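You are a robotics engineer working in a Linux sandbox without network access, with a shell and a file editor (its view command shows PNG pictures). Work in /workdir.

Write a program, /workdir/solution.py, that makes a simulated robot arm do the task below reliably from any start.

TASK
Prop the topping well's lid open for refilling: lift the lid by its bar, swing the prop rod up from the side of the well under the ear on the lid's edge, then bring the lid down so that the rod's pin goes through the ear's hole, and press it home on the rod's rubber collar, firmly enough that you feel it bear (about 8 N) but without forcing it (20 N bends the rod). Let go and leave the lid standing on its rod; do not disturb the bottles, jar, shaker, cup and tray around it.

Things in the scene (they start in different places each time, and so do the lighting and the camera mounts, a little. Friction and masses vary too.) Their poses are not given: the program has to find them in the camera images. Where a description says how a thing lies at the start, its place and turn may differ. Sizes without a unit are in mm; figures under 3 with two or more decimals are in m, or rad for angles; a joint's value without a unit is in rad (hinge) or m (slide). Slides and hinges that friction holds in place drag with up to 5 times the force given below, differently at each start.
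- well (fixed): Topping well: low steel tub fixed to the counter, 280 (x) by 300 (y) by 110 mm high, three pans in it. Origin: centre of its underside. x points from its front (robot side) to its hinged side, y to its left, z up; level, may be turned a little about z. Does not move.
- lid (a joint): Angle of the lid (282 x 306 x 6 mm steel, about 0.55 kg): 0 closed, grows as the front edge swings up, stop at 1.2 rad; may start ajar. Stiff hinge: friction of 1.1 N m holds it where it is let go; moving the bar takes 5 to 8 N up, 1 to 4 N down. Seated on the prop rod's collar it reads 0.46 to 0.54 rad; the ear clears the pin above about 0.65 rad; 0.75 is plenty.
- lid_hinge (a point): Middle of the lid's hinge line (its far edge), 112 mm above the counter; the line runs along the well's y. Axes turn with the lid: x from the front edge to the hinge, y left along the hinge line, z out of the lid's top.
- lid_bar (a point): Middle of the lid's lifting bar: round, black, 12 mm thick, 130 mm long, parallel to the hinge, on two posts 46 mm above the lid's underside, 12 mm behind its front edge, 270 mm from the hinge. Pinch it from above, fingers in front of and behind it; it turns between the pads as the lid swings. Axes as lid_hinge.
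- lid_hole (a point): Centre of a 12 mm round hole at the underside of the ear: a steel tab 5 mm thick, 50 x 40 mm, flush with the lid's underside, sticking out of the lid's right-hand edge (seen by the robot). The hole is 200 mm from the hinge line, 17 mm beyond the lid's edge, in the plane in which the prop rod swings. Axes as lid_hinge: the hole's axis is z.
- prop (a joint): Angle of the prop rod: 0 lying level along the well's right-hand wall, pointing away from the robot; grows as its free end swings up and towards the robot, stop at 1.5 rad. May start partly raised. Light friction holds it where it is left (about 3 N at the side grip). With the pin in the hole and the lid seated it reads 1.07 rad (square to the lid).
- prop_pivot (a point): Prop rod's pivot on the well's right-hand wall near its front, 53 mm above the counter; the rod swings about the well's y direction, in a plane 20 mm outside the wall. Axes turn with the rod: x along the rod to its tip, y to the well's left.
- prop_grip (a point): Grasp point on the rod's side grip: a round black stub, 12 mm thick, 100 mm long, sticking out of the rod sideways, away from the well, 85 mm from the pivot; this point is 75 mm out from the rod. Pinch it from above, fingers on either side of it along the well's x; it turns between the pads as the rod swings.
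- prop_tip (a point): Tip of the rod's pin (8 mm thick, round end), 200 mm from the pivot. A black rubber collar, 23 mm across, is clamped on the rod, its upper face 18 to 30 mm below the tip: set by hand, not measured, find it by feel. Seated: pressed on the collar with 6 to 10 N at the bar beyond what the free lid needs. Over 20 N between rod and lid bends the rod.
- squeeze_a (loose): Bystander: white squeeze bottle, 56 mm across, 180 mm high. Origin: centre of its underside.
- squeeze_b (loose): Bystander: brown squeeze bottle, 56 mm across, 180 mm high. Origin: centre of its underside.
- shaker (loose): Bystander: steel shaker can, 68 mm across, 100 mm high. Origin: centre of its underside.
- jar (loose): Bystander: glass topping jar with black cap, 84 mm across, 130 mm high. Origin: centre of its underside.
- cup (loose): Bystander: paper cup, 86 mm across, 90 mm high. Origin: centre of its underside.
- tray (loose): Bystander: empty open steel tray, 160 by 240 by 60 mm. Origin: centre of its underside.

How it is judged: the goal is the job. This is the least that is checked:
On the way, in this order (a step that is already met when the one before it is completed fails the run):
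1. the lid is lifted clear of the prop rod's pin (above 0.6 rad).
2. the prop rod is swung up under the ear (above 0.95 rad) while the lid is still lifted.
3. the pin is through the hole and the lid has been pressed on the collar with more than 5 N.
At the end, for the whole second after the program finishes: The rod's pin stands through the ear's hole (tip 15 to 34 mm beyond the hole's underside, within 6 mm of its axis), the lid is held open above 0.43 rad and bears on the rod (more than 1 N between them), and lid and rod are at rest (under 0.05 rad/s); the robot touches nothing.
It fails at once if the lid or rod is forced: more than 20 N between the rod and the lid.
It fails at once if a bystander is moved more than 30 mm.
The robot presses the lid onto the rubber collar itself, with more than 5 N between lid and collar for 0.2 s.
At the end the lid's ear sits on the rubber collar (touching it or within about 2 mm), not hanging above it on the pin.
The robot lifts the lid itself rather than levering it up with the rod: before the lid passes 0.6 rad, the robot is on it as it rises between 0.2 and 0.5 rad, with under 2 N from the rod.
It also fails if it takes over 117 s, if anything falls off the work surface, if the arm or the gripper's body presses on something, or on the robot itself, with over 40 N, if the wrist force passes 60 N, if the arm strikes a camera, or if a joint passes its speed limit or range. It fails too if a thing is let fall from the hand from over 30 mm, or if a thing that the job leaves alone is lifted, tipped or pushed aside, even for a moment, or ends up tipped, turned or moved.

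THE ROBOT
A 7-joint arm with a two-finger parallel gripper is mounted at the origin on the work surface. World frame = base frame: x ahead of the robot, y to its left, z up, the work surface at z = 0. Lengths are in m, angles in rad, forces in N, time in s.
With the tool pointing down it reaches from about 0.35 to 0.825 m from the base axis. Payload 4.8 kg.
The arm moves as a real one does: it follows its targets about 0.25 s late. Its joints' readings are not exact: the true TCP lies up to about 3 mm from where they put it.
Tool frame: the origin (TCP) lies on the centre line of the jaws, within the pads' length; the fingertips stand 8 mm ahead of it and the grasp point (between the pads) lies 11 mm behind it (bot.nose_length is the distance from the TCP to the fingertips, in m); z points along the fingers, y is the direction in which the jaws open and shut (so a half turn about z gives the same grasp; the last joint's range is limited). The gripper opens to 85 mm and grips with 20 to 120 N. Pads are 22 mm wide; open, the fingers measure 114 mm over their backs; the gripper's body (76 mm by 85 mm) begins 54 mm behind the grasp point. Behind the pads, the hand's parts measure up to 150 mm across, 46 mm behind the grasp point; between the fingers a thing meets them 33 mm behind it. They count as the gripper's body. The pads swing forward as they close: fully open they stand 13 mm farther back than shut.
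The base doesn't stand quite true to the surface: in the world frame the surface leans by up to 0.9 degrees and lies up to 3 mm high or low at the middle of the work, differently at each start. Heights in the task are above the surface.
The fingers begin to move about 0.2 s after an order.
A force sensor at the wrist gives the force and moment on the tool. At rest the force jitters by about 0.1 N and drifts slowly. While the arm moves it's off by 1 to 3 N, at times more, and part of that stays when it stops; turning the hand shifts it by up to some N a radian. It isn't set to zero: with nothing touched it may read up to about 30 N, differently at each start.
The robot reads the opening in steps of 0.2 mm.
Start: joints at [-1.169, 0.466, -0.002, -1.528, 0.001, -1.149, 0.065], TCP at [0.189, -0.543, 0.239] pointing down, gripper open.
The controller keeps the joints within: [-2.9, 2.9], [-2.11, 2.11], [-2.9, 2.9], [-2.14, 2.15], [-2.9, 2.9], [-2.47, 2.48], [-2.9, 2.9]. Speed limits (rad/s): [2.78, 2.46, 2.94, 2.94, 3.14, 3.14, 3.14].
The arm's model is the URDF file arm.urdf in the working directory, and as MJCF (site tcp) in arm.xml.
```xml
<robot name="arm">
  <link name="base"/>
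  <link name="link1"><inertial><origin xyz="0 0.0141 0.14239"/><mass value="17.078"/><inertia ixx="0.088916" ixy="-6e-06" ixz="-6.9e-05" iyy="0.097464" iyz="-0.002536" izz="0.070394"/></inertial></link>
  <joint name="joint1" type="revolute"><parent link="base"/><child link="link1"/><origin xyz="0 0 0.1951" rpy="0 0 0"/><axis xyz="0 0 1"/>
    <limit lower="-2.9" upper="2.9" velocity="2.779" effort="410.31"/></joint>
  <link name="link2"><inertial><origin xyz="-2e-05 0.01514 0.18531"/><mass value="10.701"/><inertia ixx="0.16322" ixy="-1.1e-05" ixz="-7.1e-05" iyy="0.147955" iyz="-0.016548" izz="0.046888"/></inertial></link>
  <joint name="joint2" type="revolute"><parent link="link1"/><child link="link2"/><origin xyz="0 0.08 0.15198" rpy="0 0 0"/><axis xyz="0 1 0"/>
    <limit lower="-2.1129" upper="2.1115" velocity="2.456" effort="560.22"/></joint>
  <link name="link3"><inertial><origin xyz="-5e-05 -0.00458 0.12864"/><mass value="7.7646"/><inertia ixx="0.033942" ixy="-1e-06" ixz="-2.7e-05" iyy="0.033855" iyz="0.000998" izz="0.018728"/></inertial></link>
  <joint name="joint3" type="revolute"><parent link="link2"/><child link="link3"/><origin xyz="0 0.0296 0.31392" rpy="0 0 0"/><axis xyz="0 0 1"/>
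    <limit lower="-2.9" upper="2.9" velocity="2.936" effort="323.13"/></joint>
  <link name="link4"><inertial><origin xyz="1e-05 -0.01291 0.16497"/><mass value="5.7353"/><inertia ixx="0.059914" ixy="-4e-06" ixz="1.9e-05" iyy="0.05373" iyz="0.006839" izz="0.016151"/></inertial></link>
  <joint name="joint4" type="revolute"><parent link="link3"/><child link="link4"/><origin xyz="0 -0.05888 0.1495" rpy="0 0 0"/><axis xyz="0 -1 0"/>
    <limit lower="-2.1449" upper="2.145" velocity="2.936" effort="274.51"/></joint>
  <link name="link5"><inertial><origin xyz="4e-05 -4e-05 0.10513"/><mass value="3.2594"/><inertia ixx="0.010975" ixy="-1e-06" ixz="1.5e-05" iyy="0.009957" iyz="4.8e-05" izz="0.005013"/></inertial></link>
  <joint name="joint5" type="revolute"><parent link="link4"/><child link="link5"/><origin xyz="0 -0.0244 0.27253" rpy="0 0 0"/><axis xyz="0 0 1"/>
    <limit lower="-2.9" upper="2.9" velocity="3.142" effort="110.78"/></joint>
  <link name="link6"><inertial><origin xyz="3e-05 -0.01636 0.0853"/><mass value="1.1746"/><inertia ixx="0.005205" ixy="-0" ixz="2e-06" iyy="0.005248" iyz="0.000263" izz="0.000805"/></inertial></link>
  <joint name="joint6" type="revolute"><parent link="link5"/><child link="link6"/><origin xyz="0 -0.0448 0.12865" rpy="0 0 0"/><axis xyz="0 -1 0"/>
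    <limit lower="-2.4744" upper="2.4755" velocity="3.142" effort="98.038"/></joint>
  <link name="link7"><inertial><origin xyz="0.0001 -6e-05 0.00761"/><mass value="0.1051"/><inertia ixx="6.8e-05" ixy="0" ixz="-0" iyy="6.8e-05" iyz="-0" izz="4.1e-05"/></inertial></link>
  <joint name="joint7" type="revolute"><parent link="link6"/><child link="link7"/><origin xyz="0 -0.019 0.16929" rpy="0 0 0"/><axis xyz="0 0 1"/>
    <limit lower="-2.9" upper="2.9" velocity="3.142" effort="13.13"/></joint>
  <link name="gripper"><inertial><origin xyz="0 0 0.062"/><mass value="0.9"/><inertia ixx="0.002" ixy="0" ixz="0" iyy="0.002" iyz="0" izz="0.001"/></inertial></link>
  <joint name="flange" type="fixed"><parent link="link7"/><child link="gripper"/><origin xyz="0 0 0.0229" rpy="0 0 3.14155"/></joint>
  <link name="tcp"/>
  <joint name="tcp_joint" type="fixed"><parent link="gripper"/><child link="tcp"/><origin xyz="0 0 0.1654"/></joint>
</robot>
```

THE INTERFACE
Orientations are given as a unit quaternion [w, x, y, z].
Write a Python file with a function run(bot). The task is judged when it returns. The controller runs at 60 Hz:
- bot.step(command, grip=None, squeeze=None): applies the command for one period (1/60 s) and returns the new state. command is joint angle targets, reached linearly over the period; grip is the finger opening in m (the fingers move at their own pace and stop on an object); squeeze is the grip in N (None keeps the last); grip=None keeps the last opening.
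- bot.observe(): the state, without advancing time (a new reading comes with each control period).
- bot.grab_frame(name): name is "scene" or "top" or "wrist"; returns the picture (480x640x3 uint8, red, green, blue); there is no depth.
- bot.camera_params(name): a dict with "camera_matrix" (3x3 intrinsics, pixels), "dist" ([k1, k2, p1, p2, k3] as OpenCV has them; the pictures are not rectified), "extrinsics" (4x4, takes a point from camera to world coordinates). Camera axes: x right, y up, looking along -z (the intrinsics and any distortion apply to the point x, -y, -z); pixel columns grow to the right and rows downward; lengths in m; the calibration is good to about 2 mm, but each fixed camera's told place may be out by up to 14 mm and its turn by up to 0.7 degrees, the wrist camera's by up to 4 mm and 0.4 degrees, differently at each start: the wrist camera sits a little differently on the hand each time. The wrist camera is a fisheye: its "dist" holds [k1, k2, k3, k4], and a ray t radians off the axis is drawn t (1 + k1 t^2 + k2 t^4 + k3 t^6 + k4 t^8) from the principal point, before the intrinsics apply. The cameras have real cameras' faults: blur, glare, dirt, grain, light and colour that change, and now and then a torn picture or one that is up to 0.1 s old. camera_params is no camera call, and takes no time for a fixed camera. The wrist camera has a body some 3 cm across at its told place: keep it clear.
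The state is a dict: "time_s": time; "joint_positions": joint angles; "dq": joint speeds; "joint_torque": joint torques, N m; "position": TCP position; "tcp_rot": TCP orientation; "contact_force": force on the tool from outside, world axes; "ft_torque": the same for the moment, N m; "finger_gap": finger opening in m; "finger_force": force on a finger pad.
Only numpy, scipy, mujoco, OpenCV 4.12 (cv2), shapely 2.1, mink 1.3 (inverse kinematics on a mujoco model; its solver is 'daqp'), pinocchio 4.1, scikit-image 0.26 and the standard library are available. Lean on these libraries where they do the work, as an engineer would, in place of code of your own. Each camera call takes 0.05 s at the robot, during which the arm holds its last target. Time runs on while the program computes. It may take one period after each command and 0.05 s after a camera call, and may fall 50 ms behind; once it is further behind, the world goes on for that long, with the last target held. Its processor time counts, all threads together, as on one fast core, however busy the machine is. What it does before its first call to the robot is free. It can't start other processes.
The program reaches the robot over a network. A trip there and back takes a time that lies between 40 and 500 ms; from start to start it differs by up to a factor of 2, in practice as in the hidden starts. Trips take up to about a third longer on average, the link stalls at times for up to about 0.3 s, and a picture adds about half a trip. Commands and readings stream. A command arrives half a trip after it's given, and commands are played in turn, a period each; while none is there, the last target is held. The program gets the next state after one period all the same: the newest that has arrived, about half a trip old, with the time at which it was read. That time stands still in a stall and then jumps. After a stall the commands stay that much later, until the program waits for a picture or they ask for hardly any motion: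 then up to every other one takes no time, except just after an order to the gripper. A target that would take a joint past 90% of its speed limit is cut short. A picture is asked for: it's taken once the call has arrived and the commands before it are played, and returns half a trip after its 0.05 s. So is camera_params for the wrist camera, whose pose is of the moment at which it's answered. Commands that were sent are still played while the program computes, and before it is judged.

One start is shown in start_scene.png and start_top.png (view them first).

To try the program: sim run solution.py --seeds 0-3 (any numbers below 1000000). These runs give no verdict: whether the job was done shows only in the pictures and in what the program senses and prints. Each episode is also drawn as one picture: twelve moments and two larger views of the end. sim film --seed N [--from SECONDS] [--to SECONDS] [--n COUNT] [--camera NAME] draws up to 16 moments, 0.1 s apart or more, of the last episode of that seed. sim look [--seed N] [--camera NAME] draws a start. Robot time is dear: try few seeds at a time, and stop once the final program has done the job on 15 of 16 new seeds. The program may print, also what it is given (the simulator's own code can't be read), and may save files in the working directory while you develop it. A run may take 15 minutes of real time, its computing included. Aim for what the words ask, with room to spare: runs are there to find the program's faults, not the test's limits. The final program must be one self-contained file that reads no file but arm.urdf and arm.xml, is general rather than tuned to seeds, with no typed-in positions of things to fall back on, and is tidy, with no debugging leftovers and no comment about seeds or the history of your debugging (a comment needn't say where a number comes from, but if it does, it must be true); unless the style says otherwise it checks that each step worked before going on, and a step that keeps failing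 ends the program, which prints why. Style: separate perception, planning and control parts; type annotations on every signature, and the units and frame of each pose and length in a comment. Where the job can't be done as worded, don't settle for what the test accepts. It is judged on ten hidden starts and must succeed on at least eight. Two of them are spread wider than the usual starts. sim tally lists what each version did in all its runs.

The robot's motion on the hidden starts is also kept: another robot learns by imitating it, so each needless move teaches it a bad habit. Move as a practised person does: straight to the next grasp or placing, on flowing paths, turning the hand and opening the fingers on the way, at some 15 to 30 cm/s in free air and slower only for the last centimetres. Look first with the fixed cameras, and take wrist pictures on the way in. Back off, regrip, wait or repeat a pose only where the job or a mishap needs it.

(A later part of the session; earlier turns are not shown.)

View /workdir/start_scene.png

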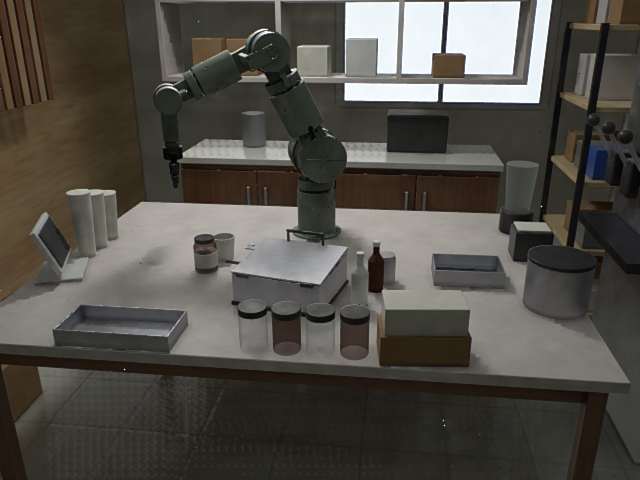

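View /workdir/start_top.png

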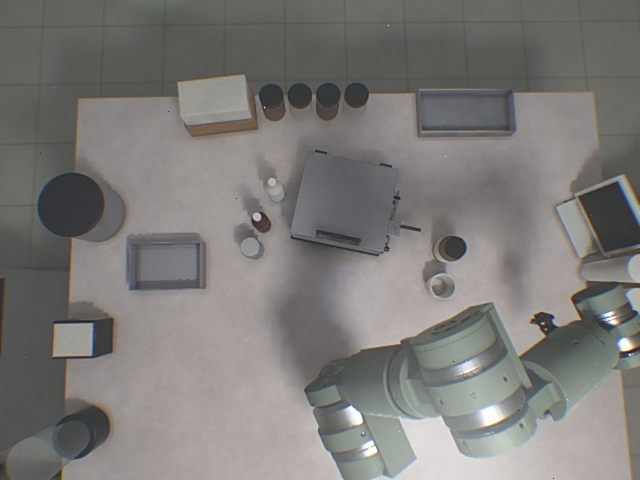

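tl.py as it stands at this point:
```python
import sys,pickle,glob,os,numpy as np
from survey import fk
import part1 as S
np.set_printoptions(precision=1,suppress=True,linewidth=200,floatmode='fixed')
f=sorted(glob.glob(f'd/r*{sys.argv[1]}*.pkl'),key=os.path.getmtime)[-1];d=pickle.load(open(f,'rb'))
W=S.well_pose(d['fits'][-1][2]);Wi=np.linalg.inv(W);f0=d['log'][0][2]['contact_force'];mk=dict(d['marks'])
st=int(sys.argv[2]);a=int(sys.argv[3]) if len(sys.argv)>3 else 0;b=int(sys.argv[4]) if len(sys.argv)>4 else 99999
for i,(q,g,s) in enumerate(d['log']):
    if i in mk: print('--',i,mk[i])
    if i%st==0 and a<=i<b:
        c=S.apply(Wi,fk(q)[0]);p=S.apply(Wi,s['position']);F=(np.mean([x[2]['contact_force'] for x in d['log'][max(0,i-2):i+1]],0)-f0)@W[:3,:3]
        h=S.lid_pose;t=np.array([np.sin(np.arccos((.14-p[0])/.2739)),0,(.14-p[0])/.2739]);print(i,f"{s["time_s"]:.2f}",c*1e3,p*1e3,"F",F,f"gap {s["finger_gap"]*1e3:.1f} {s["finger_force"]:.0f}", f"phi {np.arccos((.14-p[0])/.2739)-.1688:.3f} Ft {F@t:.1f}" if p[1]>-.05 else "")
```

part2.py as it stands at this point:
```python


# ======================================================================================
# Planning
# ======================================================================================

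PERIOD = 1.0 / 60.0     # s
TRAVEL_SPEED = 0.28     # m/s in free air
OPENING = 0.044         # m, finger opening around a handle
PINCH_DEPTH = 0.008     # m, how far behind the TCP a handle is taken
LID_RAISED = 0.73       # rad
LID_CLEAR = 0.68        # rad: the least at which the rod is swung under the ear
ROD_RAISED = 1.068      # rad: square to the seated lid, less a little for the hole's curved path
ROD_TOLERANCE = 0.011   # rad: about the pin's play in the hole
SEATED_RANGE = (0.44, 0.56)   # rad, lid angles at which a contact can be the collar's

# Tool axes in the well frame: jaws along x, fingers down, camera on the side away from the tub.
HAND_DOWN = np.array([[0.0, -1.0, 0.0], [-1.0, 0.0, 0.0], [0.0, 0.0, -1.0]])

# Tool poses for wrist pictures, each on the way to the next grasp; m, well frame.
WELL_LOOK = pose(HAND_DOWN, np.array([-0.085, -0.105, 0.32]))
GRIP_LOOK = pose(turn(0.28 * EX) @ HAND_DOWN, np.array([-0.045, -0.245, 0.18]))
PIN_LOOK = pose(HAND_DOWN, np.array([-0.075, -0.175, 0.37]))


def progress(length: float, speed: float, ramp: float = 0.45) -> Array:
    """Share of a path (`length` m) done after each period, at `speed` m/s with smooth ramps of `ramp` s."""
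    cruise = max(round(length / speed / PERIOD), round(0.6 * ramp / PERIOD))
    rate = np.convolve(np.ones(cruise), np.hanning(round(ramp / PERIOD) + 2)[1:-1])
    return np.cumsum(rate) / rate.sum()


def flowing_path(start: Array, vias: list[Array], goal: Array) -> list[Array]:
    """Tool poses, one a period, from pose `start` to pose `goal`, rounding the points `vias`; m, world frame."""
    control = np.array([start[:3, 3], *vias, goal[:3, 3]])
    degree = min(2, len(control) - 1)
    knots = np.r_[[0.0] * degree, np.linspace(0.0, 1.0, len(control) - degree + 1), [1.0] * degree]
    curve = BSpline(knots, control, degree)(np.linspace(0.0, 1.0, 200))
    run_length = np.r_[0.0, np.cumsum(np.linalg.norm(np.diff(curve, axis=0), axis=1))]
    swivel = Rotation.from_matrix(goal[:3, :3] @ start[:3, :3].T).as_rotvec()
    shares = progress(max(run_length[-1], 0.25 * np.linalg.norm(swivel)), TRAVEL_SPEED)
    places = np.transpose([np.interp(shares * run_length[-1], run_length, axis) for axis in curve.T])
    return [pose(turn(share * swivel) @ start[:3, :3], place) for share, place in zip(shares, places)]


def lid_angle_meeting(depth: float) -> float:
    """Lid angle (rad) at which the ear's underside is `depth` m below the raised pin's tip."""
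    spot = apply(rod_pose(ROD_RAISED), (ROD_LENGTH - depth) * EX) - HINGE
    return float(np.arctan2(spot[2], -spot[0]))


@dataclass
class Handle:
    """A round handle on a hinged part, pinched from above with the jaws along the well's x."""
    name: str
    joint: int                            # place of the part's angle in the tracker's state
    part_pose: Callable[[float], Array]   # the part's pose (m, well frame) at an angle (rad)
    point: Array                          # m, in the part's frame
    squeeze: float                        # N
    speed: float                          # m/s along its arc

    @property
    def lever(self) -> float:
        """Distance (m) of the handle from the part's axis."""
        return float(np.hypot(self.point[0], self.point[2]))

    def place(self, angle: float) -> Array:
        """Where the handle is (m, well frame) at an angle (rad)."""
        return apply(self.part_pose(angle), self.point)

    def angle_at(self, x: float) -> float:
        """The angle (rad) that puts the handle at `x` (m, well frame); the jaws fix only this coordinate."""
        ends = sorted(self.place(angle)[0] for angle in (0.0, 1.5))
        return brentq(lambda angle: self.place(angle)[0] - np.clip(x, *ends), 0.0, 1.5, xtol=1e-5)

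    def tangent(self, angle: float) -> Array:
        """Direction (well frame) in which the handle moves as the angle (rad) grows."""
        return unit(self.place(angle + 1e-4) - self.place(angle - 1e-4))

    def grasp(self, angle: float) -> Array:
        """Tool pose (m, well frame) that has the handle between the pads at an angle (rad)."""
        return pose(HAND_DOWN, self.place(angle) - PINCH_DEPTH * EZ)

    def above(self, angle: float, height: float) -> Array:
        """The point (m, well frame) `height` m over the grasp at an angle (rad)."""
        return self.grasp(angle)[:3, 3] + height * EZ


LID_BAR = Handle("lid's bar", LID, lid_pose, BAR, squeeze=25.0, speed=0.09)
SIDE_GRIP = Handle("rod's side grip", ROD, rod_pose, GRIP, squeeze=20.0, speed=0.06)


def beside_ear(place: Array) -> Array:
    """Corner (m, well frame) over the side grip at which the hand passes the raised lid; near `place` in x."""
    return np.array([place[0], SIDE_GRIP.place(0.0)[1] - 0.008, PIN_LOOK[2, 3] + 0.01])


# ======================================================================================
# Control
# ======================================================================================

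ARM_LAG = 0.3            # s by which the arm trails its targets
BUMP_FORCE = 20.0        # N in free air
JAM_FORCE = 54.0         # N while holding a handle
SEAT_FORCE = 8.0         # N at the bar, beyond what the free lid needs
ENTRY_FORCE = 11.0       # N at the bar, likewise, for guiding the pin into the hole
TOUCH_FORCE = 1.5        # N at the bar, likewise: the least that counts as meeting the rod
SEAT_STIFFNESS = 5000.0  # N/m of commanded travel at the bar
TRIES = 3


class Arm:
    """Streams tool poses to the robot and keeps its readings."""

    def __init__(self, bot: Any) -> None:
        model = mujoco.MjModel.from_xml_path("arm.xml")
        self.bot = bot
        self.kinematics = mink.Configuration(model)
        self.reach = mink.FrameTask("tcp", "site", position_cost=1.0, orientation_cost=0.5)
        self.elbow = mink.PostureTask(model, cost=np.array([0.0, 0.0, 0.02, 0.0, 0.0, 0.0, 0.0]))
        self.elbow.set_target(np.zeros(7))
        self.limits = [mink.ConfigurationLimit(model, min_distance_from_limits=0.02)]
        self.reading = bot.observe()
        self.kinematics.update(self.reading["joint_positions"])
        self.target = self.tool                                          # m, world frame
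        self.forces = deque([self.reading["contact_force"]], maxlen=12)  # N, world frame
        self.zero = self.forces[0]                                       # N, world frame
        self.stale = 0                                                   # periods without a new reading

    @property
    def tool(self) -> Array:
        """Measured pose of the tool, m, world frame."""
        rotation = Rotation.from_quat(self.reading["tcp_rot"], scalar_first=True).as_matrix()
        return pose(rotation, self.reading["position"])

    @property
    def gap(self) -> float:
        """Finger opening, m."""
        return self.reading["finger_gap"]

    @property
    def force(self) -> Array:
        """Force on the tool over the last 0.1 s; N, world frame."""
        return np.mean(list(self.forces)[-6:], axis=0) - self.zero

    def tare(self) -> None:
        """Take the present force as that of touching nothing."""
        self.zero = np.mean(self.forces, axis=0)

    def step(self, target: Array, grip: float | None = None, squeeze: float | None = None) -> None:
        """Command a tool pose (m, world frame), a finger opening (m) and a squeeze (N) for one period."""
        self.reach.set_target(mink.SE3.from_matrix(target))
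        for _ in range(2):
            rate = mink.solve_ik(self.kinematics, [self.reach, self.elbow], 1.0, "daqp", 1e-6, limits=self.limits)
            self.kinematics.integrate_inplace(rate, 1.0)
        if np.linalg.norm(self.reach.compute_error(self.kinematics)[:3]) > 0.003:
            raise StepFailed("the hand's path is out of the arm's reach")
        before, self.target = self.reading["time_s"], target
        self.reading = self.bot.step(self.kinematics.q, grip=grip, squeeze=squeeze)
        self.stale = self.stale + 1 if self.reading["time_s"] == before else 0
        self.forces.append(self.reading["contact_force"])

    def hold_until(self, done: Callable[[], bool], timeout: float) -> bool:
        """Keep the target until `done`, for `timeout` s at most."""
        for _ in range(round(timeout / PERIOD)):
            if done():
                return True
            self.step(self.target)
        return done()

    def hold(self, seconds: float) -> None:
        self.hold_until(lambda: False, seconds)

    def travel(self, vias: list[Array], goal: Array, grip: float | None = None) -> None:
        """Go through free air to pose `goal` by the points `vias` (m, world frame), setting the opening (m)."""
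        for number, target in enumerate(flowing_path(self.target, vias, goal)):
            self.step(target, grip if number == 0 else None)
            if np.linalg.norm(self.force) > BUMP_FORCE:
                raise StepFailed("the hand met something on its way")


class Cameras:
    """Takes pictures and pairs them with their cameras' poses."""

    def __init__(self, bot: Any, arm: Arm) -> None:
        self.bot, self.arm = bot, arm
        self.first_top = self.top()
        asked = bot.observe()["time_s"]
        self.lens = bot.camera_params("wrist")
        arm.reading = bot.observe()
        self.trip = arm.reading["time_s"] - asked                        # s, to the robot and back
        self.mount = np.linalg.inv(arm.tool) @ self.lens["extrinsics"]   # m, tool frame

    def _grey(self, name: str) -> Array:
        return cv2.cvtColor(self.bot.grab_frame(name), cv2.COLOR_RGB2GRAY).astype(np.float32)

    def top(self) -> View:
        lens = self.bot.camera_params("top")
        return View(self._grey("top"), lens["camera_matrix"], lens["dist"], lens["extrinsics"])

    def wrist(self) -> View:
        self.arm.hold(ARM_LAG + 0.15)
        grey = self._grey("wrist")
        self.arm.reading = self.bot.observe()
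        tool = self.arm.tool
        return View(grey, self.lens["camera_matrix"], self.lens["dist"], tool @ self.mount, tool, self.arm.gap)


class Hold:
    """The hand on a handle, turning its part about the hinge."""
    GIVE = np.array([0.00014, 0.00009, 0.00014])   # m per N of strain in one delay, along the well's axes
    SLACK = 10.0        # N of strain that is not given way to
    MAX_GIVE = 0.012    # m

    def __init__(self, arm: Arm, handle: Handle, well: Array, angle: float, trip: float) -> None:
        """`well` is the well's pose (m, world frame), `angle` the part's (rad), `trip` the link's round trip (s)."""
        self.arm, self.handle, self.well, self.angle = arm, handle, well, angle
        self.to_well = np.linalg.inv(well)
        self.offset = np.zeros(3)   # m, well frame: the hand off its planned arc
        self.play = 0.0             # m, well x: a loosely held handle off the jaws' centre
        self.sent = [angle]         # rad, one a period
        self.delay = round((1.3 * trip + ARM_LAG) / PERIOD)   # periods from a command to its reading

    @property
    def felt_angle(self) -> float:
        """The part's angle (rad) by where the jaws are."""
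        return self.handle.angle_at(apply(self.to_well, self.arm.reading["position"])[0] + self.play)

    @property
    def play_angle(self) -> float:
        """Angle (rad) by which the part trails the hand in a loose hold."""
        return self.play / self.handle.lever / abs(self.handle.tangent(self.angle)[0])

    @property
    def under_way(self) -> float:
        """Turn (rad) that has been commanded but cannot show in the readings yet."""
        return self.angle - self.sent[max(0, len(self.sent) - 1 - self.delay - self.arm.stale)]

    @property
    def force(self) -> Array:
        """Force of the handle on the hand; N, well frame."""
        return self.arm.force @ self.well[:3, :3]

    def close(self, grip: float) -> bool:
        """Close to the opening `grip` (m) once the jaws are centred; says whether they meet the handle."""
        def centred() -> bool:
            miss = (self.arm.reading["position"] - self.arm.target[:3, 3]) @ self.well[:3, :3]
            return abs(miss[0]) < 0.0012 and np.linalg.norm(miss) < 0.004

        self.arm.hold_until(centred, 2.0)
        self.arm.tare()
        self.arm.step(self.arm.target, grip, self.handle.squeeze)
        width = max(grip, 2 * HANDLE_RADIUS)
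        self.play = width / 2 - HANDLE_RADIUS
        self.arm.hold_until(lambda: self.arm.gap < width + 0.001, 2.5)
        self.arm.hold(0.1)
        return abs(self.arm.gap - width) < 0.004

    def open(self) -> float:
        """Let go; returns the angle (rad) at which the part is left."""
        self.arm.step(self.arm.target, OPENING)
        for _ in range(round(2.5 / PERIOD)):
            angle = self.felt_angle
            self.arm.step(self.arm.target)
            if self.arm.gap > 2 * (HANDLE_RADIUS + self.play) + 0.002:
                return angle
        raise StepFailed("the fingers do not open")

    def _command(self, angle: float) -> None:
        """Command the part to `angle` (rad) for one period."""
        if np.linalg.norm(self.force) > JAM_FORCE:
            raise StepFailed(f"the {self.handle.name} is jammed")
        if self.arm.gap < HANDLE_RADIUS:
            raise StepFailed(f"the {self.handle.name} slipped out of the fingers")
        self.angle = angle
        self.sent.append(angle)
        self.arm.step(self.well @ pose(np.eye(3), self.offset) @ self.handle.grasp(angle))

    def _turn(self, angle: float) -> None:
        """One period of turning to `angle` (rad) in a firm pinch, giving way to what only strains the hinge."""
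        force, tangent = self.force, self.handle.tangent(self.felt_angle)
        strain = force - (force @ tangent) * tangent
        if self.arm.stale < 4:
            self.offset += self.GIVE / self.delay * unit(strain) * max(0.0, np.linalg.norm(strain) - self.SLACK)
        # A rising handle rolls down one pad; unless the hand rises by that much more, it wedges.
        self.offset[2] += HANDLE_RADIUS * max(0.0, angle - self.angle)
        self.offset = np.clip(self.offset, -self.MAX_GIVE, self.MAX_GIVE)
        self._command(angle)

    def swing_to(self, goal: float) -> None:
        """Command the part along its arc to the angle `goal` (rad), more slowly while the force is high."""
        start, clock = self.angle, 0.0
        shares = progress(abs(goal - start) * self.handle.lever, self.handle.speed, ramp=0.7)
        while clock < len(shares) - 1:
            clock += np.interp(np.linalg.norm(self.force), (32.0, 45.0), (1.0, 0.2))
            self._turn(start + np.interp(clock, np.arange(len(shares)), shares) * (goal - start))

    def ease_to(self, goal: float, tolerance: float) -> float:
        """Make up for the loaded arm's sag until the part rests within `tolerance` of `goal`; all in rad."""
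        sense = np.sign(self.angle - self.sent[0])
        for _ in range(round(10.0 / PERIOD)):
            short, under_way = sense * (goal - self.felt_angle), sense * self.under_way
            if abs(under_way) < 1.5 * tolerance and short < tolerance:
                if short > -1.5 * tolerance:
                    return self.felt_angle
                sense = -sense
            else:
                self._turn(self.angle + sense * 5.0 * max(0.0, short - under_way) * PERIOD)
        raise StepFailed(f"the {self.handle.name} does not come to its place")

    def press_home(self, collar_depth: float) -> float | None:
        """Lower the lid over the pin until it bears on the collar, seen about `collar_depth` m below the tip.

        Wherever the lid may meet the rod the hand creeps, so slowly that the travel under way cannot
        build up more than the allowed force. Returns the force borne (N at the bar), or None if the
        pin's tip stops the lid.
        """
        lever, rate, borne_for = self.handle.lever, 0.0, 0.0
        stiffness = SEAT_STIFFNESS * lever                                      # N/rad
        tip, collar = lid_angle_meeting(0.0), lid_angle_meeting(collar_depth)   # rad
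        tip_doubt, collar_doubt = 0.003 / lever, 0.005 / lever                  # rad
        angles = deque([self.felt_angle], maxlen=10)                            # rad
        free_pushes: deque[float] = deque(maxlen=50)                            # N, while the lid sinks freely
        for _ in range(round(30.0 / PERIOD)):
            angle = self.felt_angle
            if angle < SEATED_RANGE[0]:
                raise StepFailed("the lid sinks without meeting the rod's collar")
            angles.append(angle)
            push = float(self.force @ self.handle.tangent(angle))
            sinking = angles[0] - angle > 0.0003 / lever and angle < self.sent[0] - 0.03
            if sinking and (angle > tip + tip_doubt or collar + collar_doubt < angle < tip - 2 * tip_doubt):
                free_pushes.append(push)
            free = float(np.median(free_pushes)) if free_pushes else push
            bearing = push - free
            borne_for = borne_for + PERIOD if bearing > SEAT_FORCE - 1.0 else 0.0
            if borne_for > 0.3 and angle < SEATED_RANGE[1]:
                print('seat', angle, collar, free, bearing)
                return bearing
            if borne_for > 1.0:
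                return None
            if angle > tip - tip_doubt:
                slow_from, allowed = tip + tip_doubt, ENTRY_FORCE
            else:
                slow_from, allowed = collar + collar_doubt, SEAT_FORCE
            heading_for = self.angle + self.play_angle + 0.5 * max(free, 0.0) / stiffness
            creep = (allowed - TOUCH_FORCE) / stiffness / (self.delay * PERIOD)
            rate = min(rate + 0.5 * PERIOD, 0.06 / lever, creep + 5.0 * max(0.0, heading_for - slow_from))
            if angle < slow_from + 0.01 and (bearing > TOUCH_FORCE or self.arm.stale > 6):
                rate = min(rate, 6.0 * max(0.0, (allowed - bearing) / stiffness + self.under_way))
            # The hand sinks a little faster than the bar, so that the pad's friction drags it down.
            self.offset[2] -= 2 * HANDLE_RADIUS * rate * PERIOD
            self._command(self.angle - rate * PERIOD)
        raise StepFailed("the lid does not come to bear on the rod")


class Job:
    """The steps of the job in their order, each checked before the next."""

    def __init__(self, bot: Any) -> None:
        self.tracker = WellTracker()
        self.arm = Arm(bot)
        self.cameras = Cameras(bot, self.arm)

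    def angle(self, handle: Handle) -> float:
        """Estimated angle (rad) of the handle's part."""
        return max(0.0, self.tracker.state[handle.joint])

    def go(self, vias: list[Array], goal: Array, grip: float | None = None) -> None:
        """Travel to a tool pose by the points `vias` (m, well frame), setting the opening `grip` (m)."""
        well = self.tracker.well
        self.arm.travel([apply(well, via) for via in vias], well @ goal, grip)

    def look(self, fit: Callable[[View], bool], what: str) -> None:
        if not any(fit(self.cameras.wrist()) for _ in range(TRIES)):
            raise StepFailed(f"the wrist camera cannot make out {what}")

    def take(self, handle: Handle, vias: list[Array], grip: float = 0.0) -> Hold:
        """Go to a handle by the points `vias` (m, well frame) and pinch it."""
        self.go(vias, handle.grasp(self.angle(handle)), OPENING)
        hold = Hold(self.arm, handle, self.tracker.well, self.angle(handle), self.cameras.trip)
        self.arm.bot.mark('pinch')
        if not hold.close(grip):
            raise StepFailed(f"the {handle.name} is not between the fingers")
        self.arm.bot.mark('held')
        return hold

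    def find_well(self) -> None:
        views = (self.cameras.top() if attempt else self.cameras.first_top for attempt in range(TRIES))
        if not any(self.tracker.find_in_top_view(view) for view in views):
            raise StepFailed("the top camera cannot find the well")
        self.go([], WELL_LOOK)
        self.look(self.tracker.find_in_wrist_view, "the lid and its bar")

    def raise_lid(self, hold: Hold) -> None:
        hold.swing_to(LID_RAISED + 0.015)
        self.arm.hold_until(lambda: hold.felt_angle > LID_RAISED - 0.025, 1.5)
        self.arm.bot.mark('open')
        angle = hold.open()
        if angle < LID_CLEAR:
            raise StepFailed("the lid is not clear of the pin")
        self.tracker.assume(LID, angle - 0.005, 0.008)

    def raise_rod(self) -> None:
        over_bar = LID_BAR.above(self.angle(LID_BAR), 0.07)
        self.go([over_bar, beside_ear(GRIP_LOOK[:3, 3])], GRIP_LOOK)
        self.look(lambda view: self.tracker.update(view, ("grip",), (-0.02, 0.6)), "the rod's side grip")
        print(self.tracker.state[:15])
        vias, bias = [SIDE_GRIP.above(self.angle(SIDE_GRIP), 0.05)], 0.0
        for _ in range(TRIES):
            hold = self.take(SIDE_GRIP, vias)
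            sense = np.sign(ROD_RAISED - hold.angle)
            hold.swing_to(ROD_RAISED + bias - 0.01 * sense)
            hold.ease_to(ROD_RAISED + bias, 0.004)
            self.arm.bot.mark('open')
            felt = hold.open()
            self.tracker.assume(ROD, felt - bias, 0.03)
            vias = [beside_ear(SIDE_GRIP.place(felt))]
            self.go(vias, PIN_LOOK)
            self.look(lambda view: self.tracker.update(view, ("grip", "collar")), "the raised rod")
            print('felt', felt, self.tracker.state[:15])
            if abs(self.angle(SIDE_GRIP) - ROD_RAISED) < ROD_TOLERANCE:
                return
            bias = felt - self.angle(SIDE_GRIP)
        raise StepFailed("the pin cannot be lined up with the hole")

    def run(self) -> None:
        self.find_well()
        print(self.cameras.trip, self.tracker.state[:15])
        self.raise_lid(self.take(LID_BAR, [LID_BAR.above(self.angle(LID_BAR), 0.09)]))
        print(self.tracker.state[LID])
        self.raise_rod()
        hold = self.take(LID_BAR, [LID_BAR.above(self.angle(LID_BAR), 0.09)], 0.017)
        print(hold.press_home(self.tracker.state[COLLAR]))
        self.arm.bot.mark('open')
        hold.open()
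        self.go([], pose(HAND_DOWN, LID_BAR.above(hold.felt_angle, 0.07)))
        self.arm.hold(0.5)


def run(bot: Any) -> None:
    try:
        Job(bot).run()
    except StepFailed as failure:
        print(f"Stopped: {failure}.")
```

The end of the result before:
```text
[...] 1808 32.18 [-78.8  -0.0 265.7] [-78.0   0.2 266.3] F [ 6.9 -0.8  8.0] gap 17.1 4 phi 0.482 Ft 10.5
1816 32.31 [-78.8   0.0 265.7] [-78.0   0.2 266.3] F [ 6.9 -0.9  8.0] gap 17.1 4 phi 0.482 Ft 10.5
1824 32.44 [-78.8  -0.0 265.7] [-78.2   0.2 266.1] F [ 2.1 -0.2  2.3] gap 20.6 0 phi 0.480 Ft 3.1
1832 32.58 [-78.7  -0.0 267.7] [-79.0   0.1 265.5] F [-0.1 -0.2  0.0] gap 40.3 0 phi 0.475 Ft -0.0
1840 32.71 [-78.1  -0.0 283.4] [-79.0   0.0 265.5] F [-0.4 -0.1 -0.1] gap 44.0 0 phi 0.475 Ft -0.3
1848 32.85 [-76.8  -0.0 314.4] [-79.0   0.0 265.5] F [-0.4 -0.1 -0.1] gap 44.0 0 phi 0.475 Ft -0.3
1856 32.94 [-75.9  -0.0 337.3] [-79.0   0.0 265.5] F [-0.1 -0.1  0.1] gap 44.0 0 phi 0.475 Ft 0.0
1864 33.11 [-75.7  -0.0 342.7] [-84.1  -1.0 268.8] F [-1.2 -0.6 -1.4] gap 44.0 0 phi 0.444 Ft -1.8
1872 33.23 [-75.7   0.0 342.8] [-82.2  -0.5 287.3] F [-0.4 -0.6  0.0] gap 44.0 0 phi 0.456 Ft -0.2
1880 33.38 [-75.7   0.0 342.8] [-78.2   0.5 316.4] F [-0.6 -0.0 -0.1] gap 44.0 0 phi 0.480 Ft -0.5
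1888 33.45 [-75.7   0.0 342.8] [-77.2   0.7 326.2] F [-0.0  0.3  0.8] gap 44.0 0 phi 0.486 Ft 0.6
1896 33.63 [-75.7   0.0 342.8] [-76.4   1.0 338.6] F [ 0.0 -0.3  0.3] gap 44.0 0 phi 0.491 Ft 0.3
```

```bash
cd /workdir; python - <<'E'
s=open('part2.py').read()
s=s.replace("PINCH_DEPTH = 0.008     # m, how far behind the TCP a handle is taken\n","")
s=s.replace('''    squeeze: float                        # N
''','''    depth: float                          # m, how far behind the TCP it is taken
    grip: float                           # m, finger opening ordered to hold it
    squeeze: float                        # N
''').replace("- PINCH_DEPTH * EZ","- self.depth * EZ")
a=s.index("LID_BAR = Handle");b=s.index("def beside_ear")
s=s[:a]+'''LID_BAR = Handle("lid's bar", LID, lid_pose, BAR, depth=0.008, grip=0.0, squeeze=25.0, speed=0.09)
SIDE_GRIP = Handle("rod's side grip", ROD, rod_pose, GRIP, depth=0.008, grip=0.0, squeeze=20.0, speed=0.06)
# Going down, the bar is held with a little play: the hand then cannot strain the hinge or lift the lid,
# and the wrist feels only what the lid resists.
LOOSE_BAR = Handle("lid's bar", LID, lid_pose, BAR, depth=0.003, grip=0.017, squeeze=40.0, speed=0.06)


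'''+s[b:]
s=s.replace("def close(self, grip: float) -> bool:","def close(self) -> bool:").replace('Close to the opening `grip` (m) once the jaws are centred; says whether they meet the handle.','Close the jaws once they are centred on the handle; says whether they end at its width.')
s=s.replace("self.arm.step(self.arm.target, grip, self.handle.squeeze)","self.arm.step(self.arm.target, self.handle.grip, self.handle.squeeze)").replace("max(grip, 2 *","max(self.handle.grip, 2 *")
s=s.replace(", grip: float = 0.0) -> Hold",") -> Hold").replace("hold.close(grip)","hold.close()").replace("self.take(LID_BAR, [LID_BAR.above(self.angle(LID_BAR), 0.09)], 0.017)","self.take(LOOSE_BAR, [LID_BAR.above(self.angle(LID_BAR), 0.09)])")
s=s.replace("-= 2 * HANDLE_RADIUS * rate","-= 4 * HANDLE_RADIUS * rate").replace("0.06 / lever","self.handle.speed / lever").replace("angle - 0.005, 0.008","angle - 0.01, 0.008")
open('part2.py','w').write(s)
E
cat part1.py part2.py devwrap.py > dev.py; sim run dev.py --seeds 2-5
```

```text
seed 2: ran (34.8 s, 0.33 s of it while the program computed)
  peaks (forces smoothed over 0.04 s; joint_speed as a share of its limit): {'wrist_N': 49.53, 'joint_speed': 0.28}
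  printed:
    0.19170000000000004 [ 0.5646 -0.0518 -0.004   0.005   0.0048 -0.2066  0.0003  0.0073  0.0274 -0.0011 -0.0025 -0.002   0.0002 -0.0029 -0.0011]
    0.7307140233856294
    [ 0.5657 -0.0513 -0.004   0.0057  0.0015 -0.206   0.7307  0.0213  0.0282 -0.0001 -0.0033 -0.0028  0.0001 -0.0031 -0.0011]
    felt 1.0678963882450425 [ 0.5655 -0.0513 -0.0038  0.0059  0.0025 -0.2054  0.7387  1.0682  0.0282 -0.     -0.003  -0.0026  0.0002 -0.0031 -0.0011]
    seat 0.47351584564466287 0.47667105364500584 1.5291208610899205 8.616231152454304
    8.616231152454304
    log 340008_18774
seed 3: ran (12.91 s, 0.28 s of it while the program computed)
  peaks (forces smoothed over 0.04 s; joint_speed as a share of its limit): {'wrist_N': 46.68, 'joint_speed': 0.24}
  printed:
    0.275 [ 0.5695  0.0221 -0.0018 -0.0019  0.0009  0.0383 -0.0322  0.1199  0.0246  0.0002  0.0001  0.0011 -0.0002 -0.0006  0.002 ]
    0.7115491767607287
    Stopped: the hand met something on its way.
    log 334565_18752
seed 4: ran (33.31 s, 0.35 s of it while the program computed)
  peaks (forces smoothed over 0.04 s; joint_speed as a share of its limit): {'wrist_N': 40.91, 'joint_speed': 0.29}
  printed:
    0.175 [ 0.5836  0.155   0.     -0.0038  0.0075 -0.211   0.031   0.0743  0.0253  0.0019 -0.0015  0.0009 -0.0003  0.0008 -0.0024]
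    0.723695152541993
    [ 0.5829  0.1546  0.0001 -0.0039  0.0094 -0.2113  0.7237  0.0743  0.0252  0.001  -0.0019  0.002  -0.0004  0.001  -0.0024]
    felt 1.06770095863132 [ 0.5827  0.1547  0.0003 -0.0036  0.0125 -0.211   0.7326  1.0677  0.0251  0.0005 -0.001   0.0023 -0.0003  0.0011 -0.0025]
    seat 0.49688575043218364 0.4921063184420692 1.55737712838861 9.410573746504785
    9.410573746504785
    log 343226_18774
seed 5: ran (35.52 s, 0.33 s of it while the program computed)
  peaks (forces smoothed over 0.04 s; joint_speed as a share of its limit): {'wrist_N': 39.64, 'joint_speed': 0.27}
  printed:
    0.2333 [ 0.5576  0.0505 -0.0043  0.0043  0.0027 -0.1137  0.0886  0.0034  0.0224  0.0008 -0.0016 -0.0005  0.0007  0.0027 -0.0008]
    0.7211559505557517
    [ 0.558   0.0508 -0.0041  0.0044  0.0021 -0.1122  0.7212 -0.0041  0.022   0.0013 -0.0029 -0.0008  0.0005  0.0026 -0.0007]
    felt 1.067530823299547 [ 0.5578  0.0509 -0.0034  0.0077  0.0028 -0.1115  0.7274  1.0694  0.0223  0.0018 -0.002  -0.0008  0.0006  0.0025 -0.0008]
    seat 0.5043961946193016 0.5065696423961977 2.974818324117336 8.28196571414774
    8.28196571414774
    log 342084_18776
seed 2 drawn, picture: /workdir/pics/film_12_2.png
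seed 3 drawn, picture: /workdir/pics/film_12_3.png
seed 4 drawn, picture: /workdir/pics/film_12_4.png
seed 5 drawn, picture: /workdir/pics/film_12_5.png
4 run
```

View /workdir/pics/film_12_2.png

```bash
cd /workdir; python tl.py 334565 8 250; python tl.py 340008 10 230 1100 | awk '/--/ || !/gap 44.0/'
```

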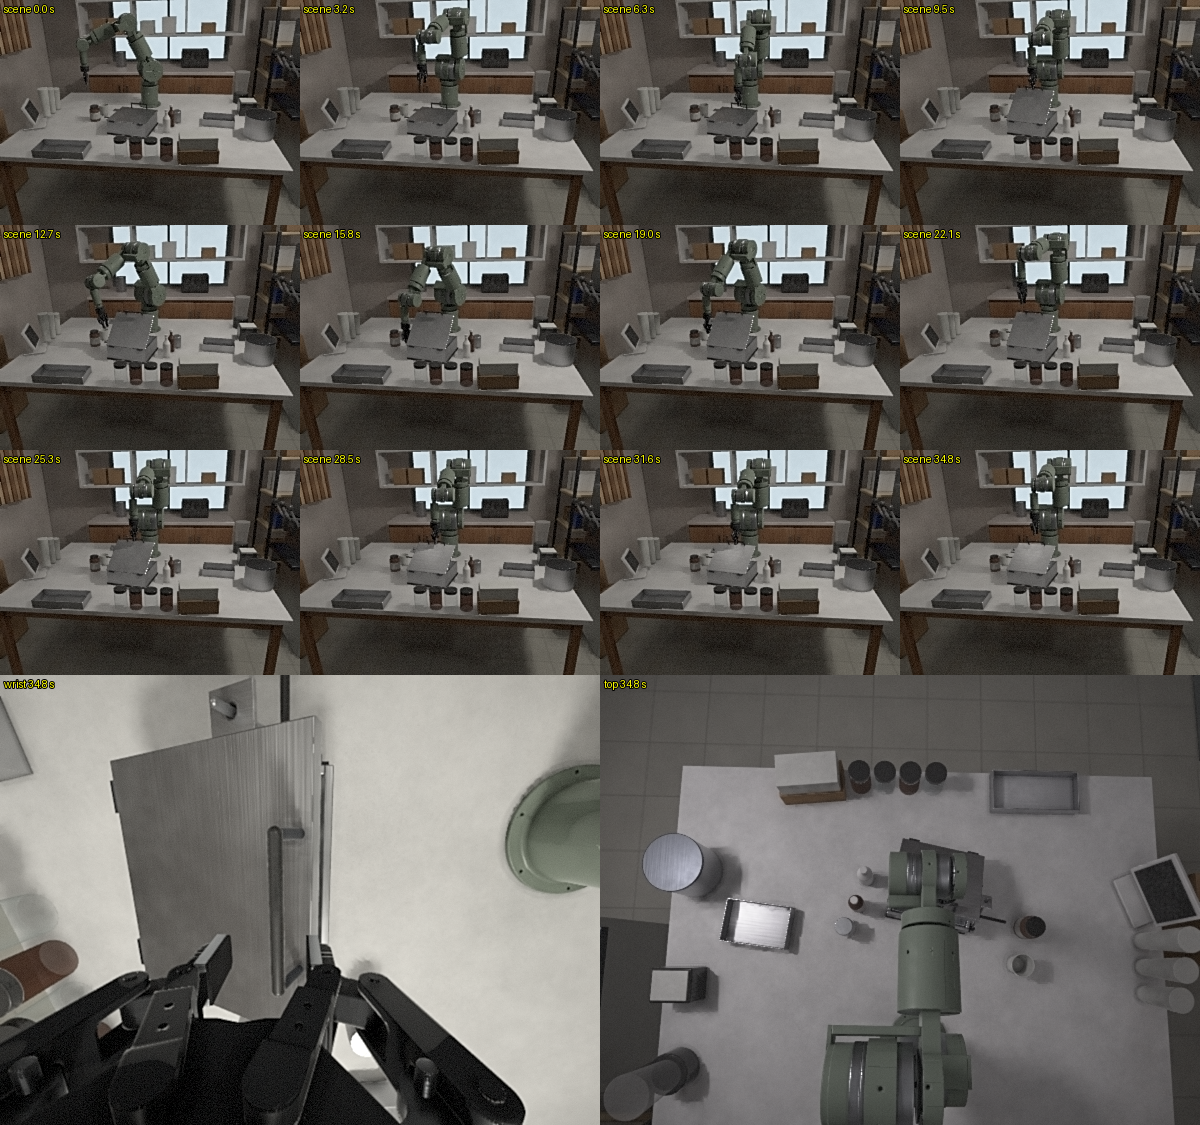

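```text
-- 242 pinch
256 5.72 [-130.0    0.0  150.0] [-124.1   -5.0  185.4] F [-0.6  0.9  0.6] gap 44.0 0 phi 0.099 Ft 0.4
264 5.83 [-130.0   -0.0  150.0] [-128.0   -1.6  166.5] F [-0.0 -0.4 -1.2] gap 44.0 0 phi 0.040 Ft -1.2
272 5.97 [-130.0    0.0  150.0] [-129.4   -0.1  154.5] F [ 0.4 -0.2 -0.5] gap 44.0 0 phi 0.012 Ft -0.4
280 6.08 [-130.0   -0.0  150.0] [-129.0   -0.0  152.8] F [-0.1 -0.6 -0.2] gap 44.0 0 phi 0.020 Ft -0.2
288 6.22 [-130.0    0.0  150.0] [-129.0    0.1  152.0] F [ 0.1 -0.6  0.1] gap 44.0 0 phi 0.021 Ft 0.1
296 6.36 [-130.0   -0.0  150.0] [-129.1    0.2  151.7] F [ 0.2 -0.5 -0.0] gap 44.0 0 phi 0.019 Ft -0.0
304 6.48 [-130.0   -0.0  150.0] [-129.2    0.3  151.5] F [ 0.1 -0.5  0.1] gap 44.0 0 phi 0.017 Ft 0.1
312 6.64 [-130.0   -0.0  150.0] [-129.6    0.3  150.7] F [ 0.2 -0.3 -0.0] gap 25.7 0 phi 0.009 Ft 0.0
320 6.70 [-130.0    0.0  150.0] [-129.7    0.3  150.4] F [ 0.1 -0.3  0.0] gap 16.9 0 phi 0.006 Ft 0.0
328 6.88 [-130.0    0.0  150.0] [-132.0    0.2  149.3] F [-3.5  2.4 24.1] gap 11.1 29 phi -0.051 Ft 23.5
-- 329 held
336 7.04 [-130.0    0.0  150.3] [-132.0    0.2  149.3] F [-3.7  2.1 24.0] gap 11.1 29 phi -0.051 Ft 23.4
344 7.18 [-129.6    0.0  152.6] [-132.0    0.2  149.3] F [-3.5  2.2 24.1] gap 11.1 29 phi -0.051 Ft 23.5
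352 7.31 [-128.4    0.0  158.9] [-132.0    0.2  149.3] F [-3.7  2.1 24.0] gap 11.1 29 phi -0.051 Ft 23.4
360 7.38 [-126.2    0.0  169.0] [-132.0    0.2  149.3] F [-3.6  2.2 24.1] gap 11.1 29 phi -0.051 Ft 23.5
368 7.56 [-123.2    0.0  180.6] [-132.0    0.2  149.3] F [-3.6  2.2 24.1] gap 11.1 29 phi -0.051 Ft 23.5
376 7.70 [-119.6    0.0  192.4] [-132.0    0.2  149.3] F [-3.7  2.3 24.2] gap 11.1 29 phi -0.051 Ft 23.6
384 7.83 [-115.5    0.0  203.9] [-132.1    0.2  150.5] F [16.0  0.7 -9.3] gap 10.9 26 phi -0.054 Ft -7.4
392 7.96 [-110.7    0.0  215.2] [-131.1    0.3  156.7] F [15.3 -2.0 -9.6] gap 10.9 26 phi -0.025 Ft -7.3
400 8.12 [-105.5   -0.0  226.4] [-128.6    0.2  169.0] F [ 11.0  -3.8 -10.2] gap 10.9 26 phi 0.029 Ft -7.8
408 8.24 [-99.9  -0.0 237.3] [-125.9    0.2  179.6] F [  6.6  -8.4 -10.0] gap 10.9 26 phi 0.074 Ft -8.1
416 8.36 [-93.9  -0.0 247.9] [-123.0    0.3  189.4] F [  3.9 -11.5  -9.0] gap 10.9 26 phi 0.114 Ft -7.6
424 8.49 [-87.5  -0.1 258.3] [-119.4    0.3  200.4] F [ -1.1 -13.5  -7.4] gap 10.9 26 phi 0.158 Ft -7.3
432 8.63 [-80.6  -0.2 268.4] [-115.0    0.4  211.9] F [ -7.2 -19.2  -5.5] gap 10.9 26 phi 0.205 Ft -7.7
440 8.72 [-73.4  -0.4 278.2] [-111.9    0.4  219.3] F [-10.7 -22.2  -3.6] gap 10.9 26 phi 0.235 Ft -7.6
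448 8.89 [-65.8  -0.7 287.8] [-105.7    0.4  232.5] F [-18.2 -26.0   0.6] gap 10.9 26 phi 0.289 Ft -7.6
456 9.02 [-58.1  -1.0 297.0] [-100.4    0.3  242.5] F [-23.8 -23.1   4.8] gap 10.9 27 phi 0.331 Ft -7.2
464 9.15 [-51.1  -1.2 304.9] [-93.8   0.3 253.8] F [-27.6 -22.5   8.1] gap 10.9 27 phi 0.379 Ft -7.5
472 9.30 [-45.4  -1.5 311.3] [-85.1   0.2 267.3] F [-27.7 -22.0  10.4] gap 10.9 27 phi 0.437 Ft -7.2
480 9.44 [-40.2  -1.8 316.9] [-77.1   0.1 278.3] F [-30.1 -19.6  13.4] gap 10.9 27 phi 0.487 Ft -7.7
488 9.56 [-36.7  -2.1 320.8] [-70.7   0.0 286.3] F [-33.7 -16.5  19.4] gap 10.9 28 phi 0.524 Ft -6.6
496 9.70 [-35.6  -2.3 323.0] [-63.1  -0.1 295.2] F [-37.3 -13.0  24.2] gap 10.9 28 phi 0.567 Ft -7.1
504 9.81 [-35.2  -2.5 324.6] [-57.5  -0.1 301.2] F [-36.4 -10.2  24.9] gap 10.9 28 phi 0.597 Ft -7.2
512 9.90 [-34.8  -2.6 326.1] [-53.1  -0.2 305.9] F [-34.0  -9.0  24.7] gap 10.9 28 phi 0.620 Ft -6.7
520 10.09 [-34.0  -2.7 327.9] [-45.5  -0.3 313.3] F [-29.0  -4.9  21.8] gap 10.9 28 phi 0.658 Ft -6.6
528 10.18 [-33.0  -2.8 329.7] [-43.1  -0.3 315.6] F [-25.6  -3.9  18.0] gap 10.9 27 phi 0.670 Ft -7.0
536 10.33 [-32.9  -2.8 330.4] [-40.5  -0.3 318.2] F [-17.3  -3.4   9.4] gap 10.9 26 phi 0.682 Ft -6.8
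544 10.52 [-33.0  -2.8 330.5] [-38.3  -0.4 320.5] F [-2.1 -2.1 -8.5] gap 10.9 24 phi 0.693 Ft -7.1
-- 552 open
552 10.65 [-33.0  -2.8 330.5] [-35.3  -0.7 323.3] F [ 11.4  10.7 -25.3] gap 10.9 24 phi 0.708 Ft -7.4
560 10.78 [-33.0  -2.8 330.5] [-33.2  -0.7 325.2] F [ 15.7  12.7 -30.1] gap 10.9 24 phi 0.717 Ft -6.8
568 10.92 [-33.0  -2.8 330.5] [-32.7  -0.7 325.6] F [ 19.3  12.6 -34.9] gap 10.9 24 phi 0.720 Ft -7.0
576 11.01 [-33.0  -2.8 330.5] [-32.5  -0.7 325.9] F [ 21.6  12.7 -37.6] gap 10.9 24 phi 0.721 Ft -6.9
584 11.17 [-33.0  -2.8 330.5] [-32.3  -0.7 326.1] F [ 22.8  12.6 -39.1] gap 10.9 24 phi 0.722 Ft -6.8
-- 232 pinch
290 5.88 [-130.4   -0.3  150.1] [-130.2   -0.1  150.4] F [-0.3 -0.6  0.1] gap 30.8 0 phi -0.004 Ft 0.0
300 6.03 [-130.4   -0.3  150.1] [-130.2   -0.0  150.1] F [ 0.3 -1.0  0.2] gap 11.1 30 phi -0.004 Ft 0.3
-- 306 held
310 6.21 [-130.4   -0.3  150.2] [-130.2   -0.0  150.1] F [-0.1 -1.6  0.1] gap 11.1 29 phi -0.004 Ft 0.1
320 6.36 [-130.1   -0.3  152.2] [-130.2   -0.0  150.1] F [-0.1 -1.6 -0.0] gap 11.1 29 phi -0.004 Ft -0.0
330 6.53 [-128.5   -0.3  160.1] [-130.2   -0.0  150.1] F [-0.1 -1.6  0.1] gap 11.1 29 phi -0.004 Ft 0.1
340 6.67 [-125.5   -0.3  173.4] [-130.2   -0.0  150.1] F [-0.1 -1.6 -0.1] gap 11.1 29 phi -0.004 Ft -0.1
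350 6.87 [-121.1   -0.3  188.0] [-130.4   -0.0  151.3] F [ 31.6   1.0 -13.2] gap 11.1 29 phi -0.008 Ft -8.0
360 7.04 [-116.1   -0.3  199.7] [-128.6    0.2  160.5] F [ 33.3 -17.9 -15.6] gap 11.1 29 phi 0.028 Ft -8.8
370 7.21 [-113.0   -0.7  204.6] [-125.3    0.4  173.7] F [ 34.2 -27.6 -17.7] gap 11.1 29 phi 0.082 Ft -8.7
380 7.36 [-110.6   -1.4  207.1] [-121.7    0.4  185.4] F [ 29.5 -31.9 -17.9] gap 11.1 29 phi 0.130 Ft -8.5
390 7.53 [-107.8   -2.0  211.4] [-118.6    0.3  194.3] F [ 20.8 -24.7 -16.3] gap 11.1 29 phi 0.167 Ft -8.5
400 7.68 [-101.6   -2.4  223.7] [-117.1    0.1  198.1] F [ 12.5 -13.3 -13.8] gap 11.1 29 phi 0.183 Ft -8.7
410 7.86 [-94.5  -2.5 237.2] [-115.8   -0.1  201.6] F [  3.5   0.5 -11.3] gap 11.1 29 phi 0.197 Ft -9.3
420 8.00 [-86.9  -2.4 250.5] [-113.2   -0.2  207.9] F [-6.6  7.8 -5.3] gap 11.1 29 phi 0.223 Ft -7.4
430 8.19 [-78.6  -2.4 263.3] [-107.2   -0.3  221.2] F [-15.6   9.7  -1.3] gap 11.1 30 phi 0.276 Ft -7.9
440 8.38 [-69.8  -2.3 275.7] [-100.0   -0.3  235.3] F [-22.6   8.5   2.6] gap 11.1 30 phi 0.334 Ft -8.6
450 8.52 [-60.6  -2.2 287.8] [-93.4  -0.3 246.8] F [-23.8   4.8   4.6] gap 11.1 30 phi 0.382 Ft -8.5
460 8.71 [-50.7  -2.1 299.3] [-82.4  -0.1 263.7] F [-16.0  -3.1   1.1] gap 11.1 29 phi 0.455 Ft -8.5
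470 8.87 [-40.0  -2.1 310.0] [-72.6  -0.1 276.8] F [-8.5 -9.5 -3.4] gap 11.1 28 phi 0.514 Ft -8.0
480 9.04 [-30.2  -2.1 318.7] [-62.4  -0.0 288.9] F [ -7.3 -12.1  -5.1] gap 11.1 28 phi 0.570 Ft -8.7
490 9.21 [-24.6  -2.2 323.3] [-52.1  -0.0 299.8] F [ -6.3 -13.5  -5.8] gap 11.1 28 phi 0.625 Ft -8.6
500 9.38 [-23.3  -2.3 324.4] [-41.8  -0.0 309.6] F [ -8.5 -15.1  -1.6] gap 11.1 28 phi 0.676 Ft -7.4
-- 509 open
510 9.53 [-23.3  -2.4 324.5] [-34.7  -0.1 315.9] F [-12.6 -15.9   2.6] gap 11.1 28 phi 0.711 Ft -8.1
520 9.62 [-23.3  -2.4 324.5] [-31.8  -0.1 318.3] F [-13.1 -15.2   3.7] gap 11.1 28 phi 0.724 Ft -7.8
530 9.88 [-23.3  -2.4 324.5] [-28.5  -0.1 321.1] F [ -8.2 -14.4  -2.3] gap 11.1 28 phi 0.739 Ft -7.9
540 10.04 [-23.3  -2.4 324.9] [-26.3   0.5 322.7] F [-0.7 -0.1  0.4] gap 34.3 0 phi 0.750 Ft -0.3
-- 735 pinch
790 14.55 [ -35.0 -245.0   46.5] [ -34.5 -244.9   47.1] F [-0.4 -0.3 -0.4] gap 37.0 0 
800 14.70 [ -35.0 -245.0   46.5] [ -34.5 -244.8   47.1] F [-0.2 -0.3 -0.1] gap 14.4 0 
-- 808 held
810 14.90 [ -35.0 -245.0   46.5] [ -34.6 -244.8   47.1] F [-2.3 -0.2  5.1] gap 11.1 26 
820 15.06 [ -35.0 -245.0   47.5] [ -34.6 -244.8   47.1] F [-2.3 -0.3  5.2] gap 11.1 26 
830 15.23 [ -35.3 -245.0   52.1] [ -34.6 -244.8   47.1] F [-2.2 -0.3  5.2] gap 11.1 26 
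840 15.38 [ -36.4 -245.0   61.0] [ -34.6 -244.8   47.1] F [-2.3 -0.2  5.1] gap 11.1 26 
850 15.56 [ -38.7 -245.0   71.3] [ -34.6 -244.8   47.1] F [-2.5 -0.3  4.1] gap 11.1 26 
860 15.72 [ -42.2 -245.0   81.4] [ -35.0 -244.7   51.0] F [ 11.8  -8.9 -10.8] gap 11.1 24 
870 15.88 [ -46.7 -245.0   91.0] [ -35.9 -244.7   60.5] F [  2.2  -9.2 -11.7] gap 11.1 24 
880 16.03 [ -52.4 -245.1  100.0] [ -38.0 -244.5   70.4] F [ -0.4 -17.8 -13.0] gap 11.1 23 
890 16.23 [ -59.0 -245.3  108.3] [ -41.9 -244.5   81.9] F [ -1.3 -23.1 -13.0] gap 11.1 23 
900 16.39 [ -66.5 -245.7  115.6] [ -46.5 -244.4   91.3] F [ -0.0 -23.6 -13.8] gap 11.1 22 
910 16.56 [ -73.6 -246.0  121.3] [ -52.2 -244.5  100.2] F [  0.6 -21.3 -13.2] gap 11.1 22 
920 16.73 [ -77.8 -246.3  124.0] [ -59.1 -244.7  108.7] F [  1.6 -17.1 -12.6] gap 11.1 22 
930 16.79 [ -78.8 -246.5  124.5] [ -61.5 -244.7  111.3] F [  3.2 -15.4 -13.1] gap 11.1 22 
940 17.03 [ -79.1 -246.5  124.6] [ -70.8 -244.9  119.7] F [  3.3 -10.1 -13.8] gap 11.1 21 
950 17.19 [ -80.3 -246.6  125.2] [ -73.9 -245.0  122.0] F [  3.0  -8.5 -13.4] gap 11.1 21 
960 17.39 [ -81.6 -246.6  126.0] [ -75.2 -245.1  122.7] F [ 6.4 -5.2 -9.4] gap 11.1 21 
970 17.55 [ -82.2 -246.6  126.3] [ -75.9 -245.1  123.2] F [ 7.8 -4.0 -7.3] gap 11.1 22 
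980 17.73 [ -82.2 -246.6  126.3] [ -77.1 -245.1  123.9] F [ 8.0 -3.6 -7.1] gap 11.1 22 
990 17.88 [ -82.2 -246.6  126.3] [ -78.0 -245.2  124.6] F [ 7.2 -3.1 -7.7] gap 11.1 21 
1000 18.06 [ -82.4 -246.6  126.5] [ -78.5 -245.2  124.9] F [ 7.3 -3.2 -7.5] gap 11.1 21 
1010 18.23 [ -82.6 -246.6  126.6] [ -78.5 -245.2  124.9] F [ 8.0 -3.0 -6.9] gap 11.1 22 
1020 18.38 [ -82.7 -246.6  126.6] [ -78.7 -245.2  124.9] F [ 8.3 -3.1 -6.7] gap 11.1 22 
-- 1028 open
1030 18.57 [ -82.7 -246.6  126.6] [ -78.9 -245.2  125.1] F [ 7.8 -2.8 -7.2] gap 11.1 22 
1040 18.73 [ -82.7 -246.6  126.6] [ -79.0 -245.2  125.2] F [ 7.9 -2.9 -7.2] gap 11.1 21 
1050 18.87 [ -82.7 -246.6  126.6] [ -79.0 -245.2  125.2] F [ 7.9 -2.9 -7.0] gap 11.1 22 
1060 18.97 [ -82.7 -246.6  127.4] [ -79.7 -245.0  125.2] F [ 0.0  0.2 -0.3] gap 17.1 0 
-- 1239 pinch
-- 1306 held
-- 1802 open
```

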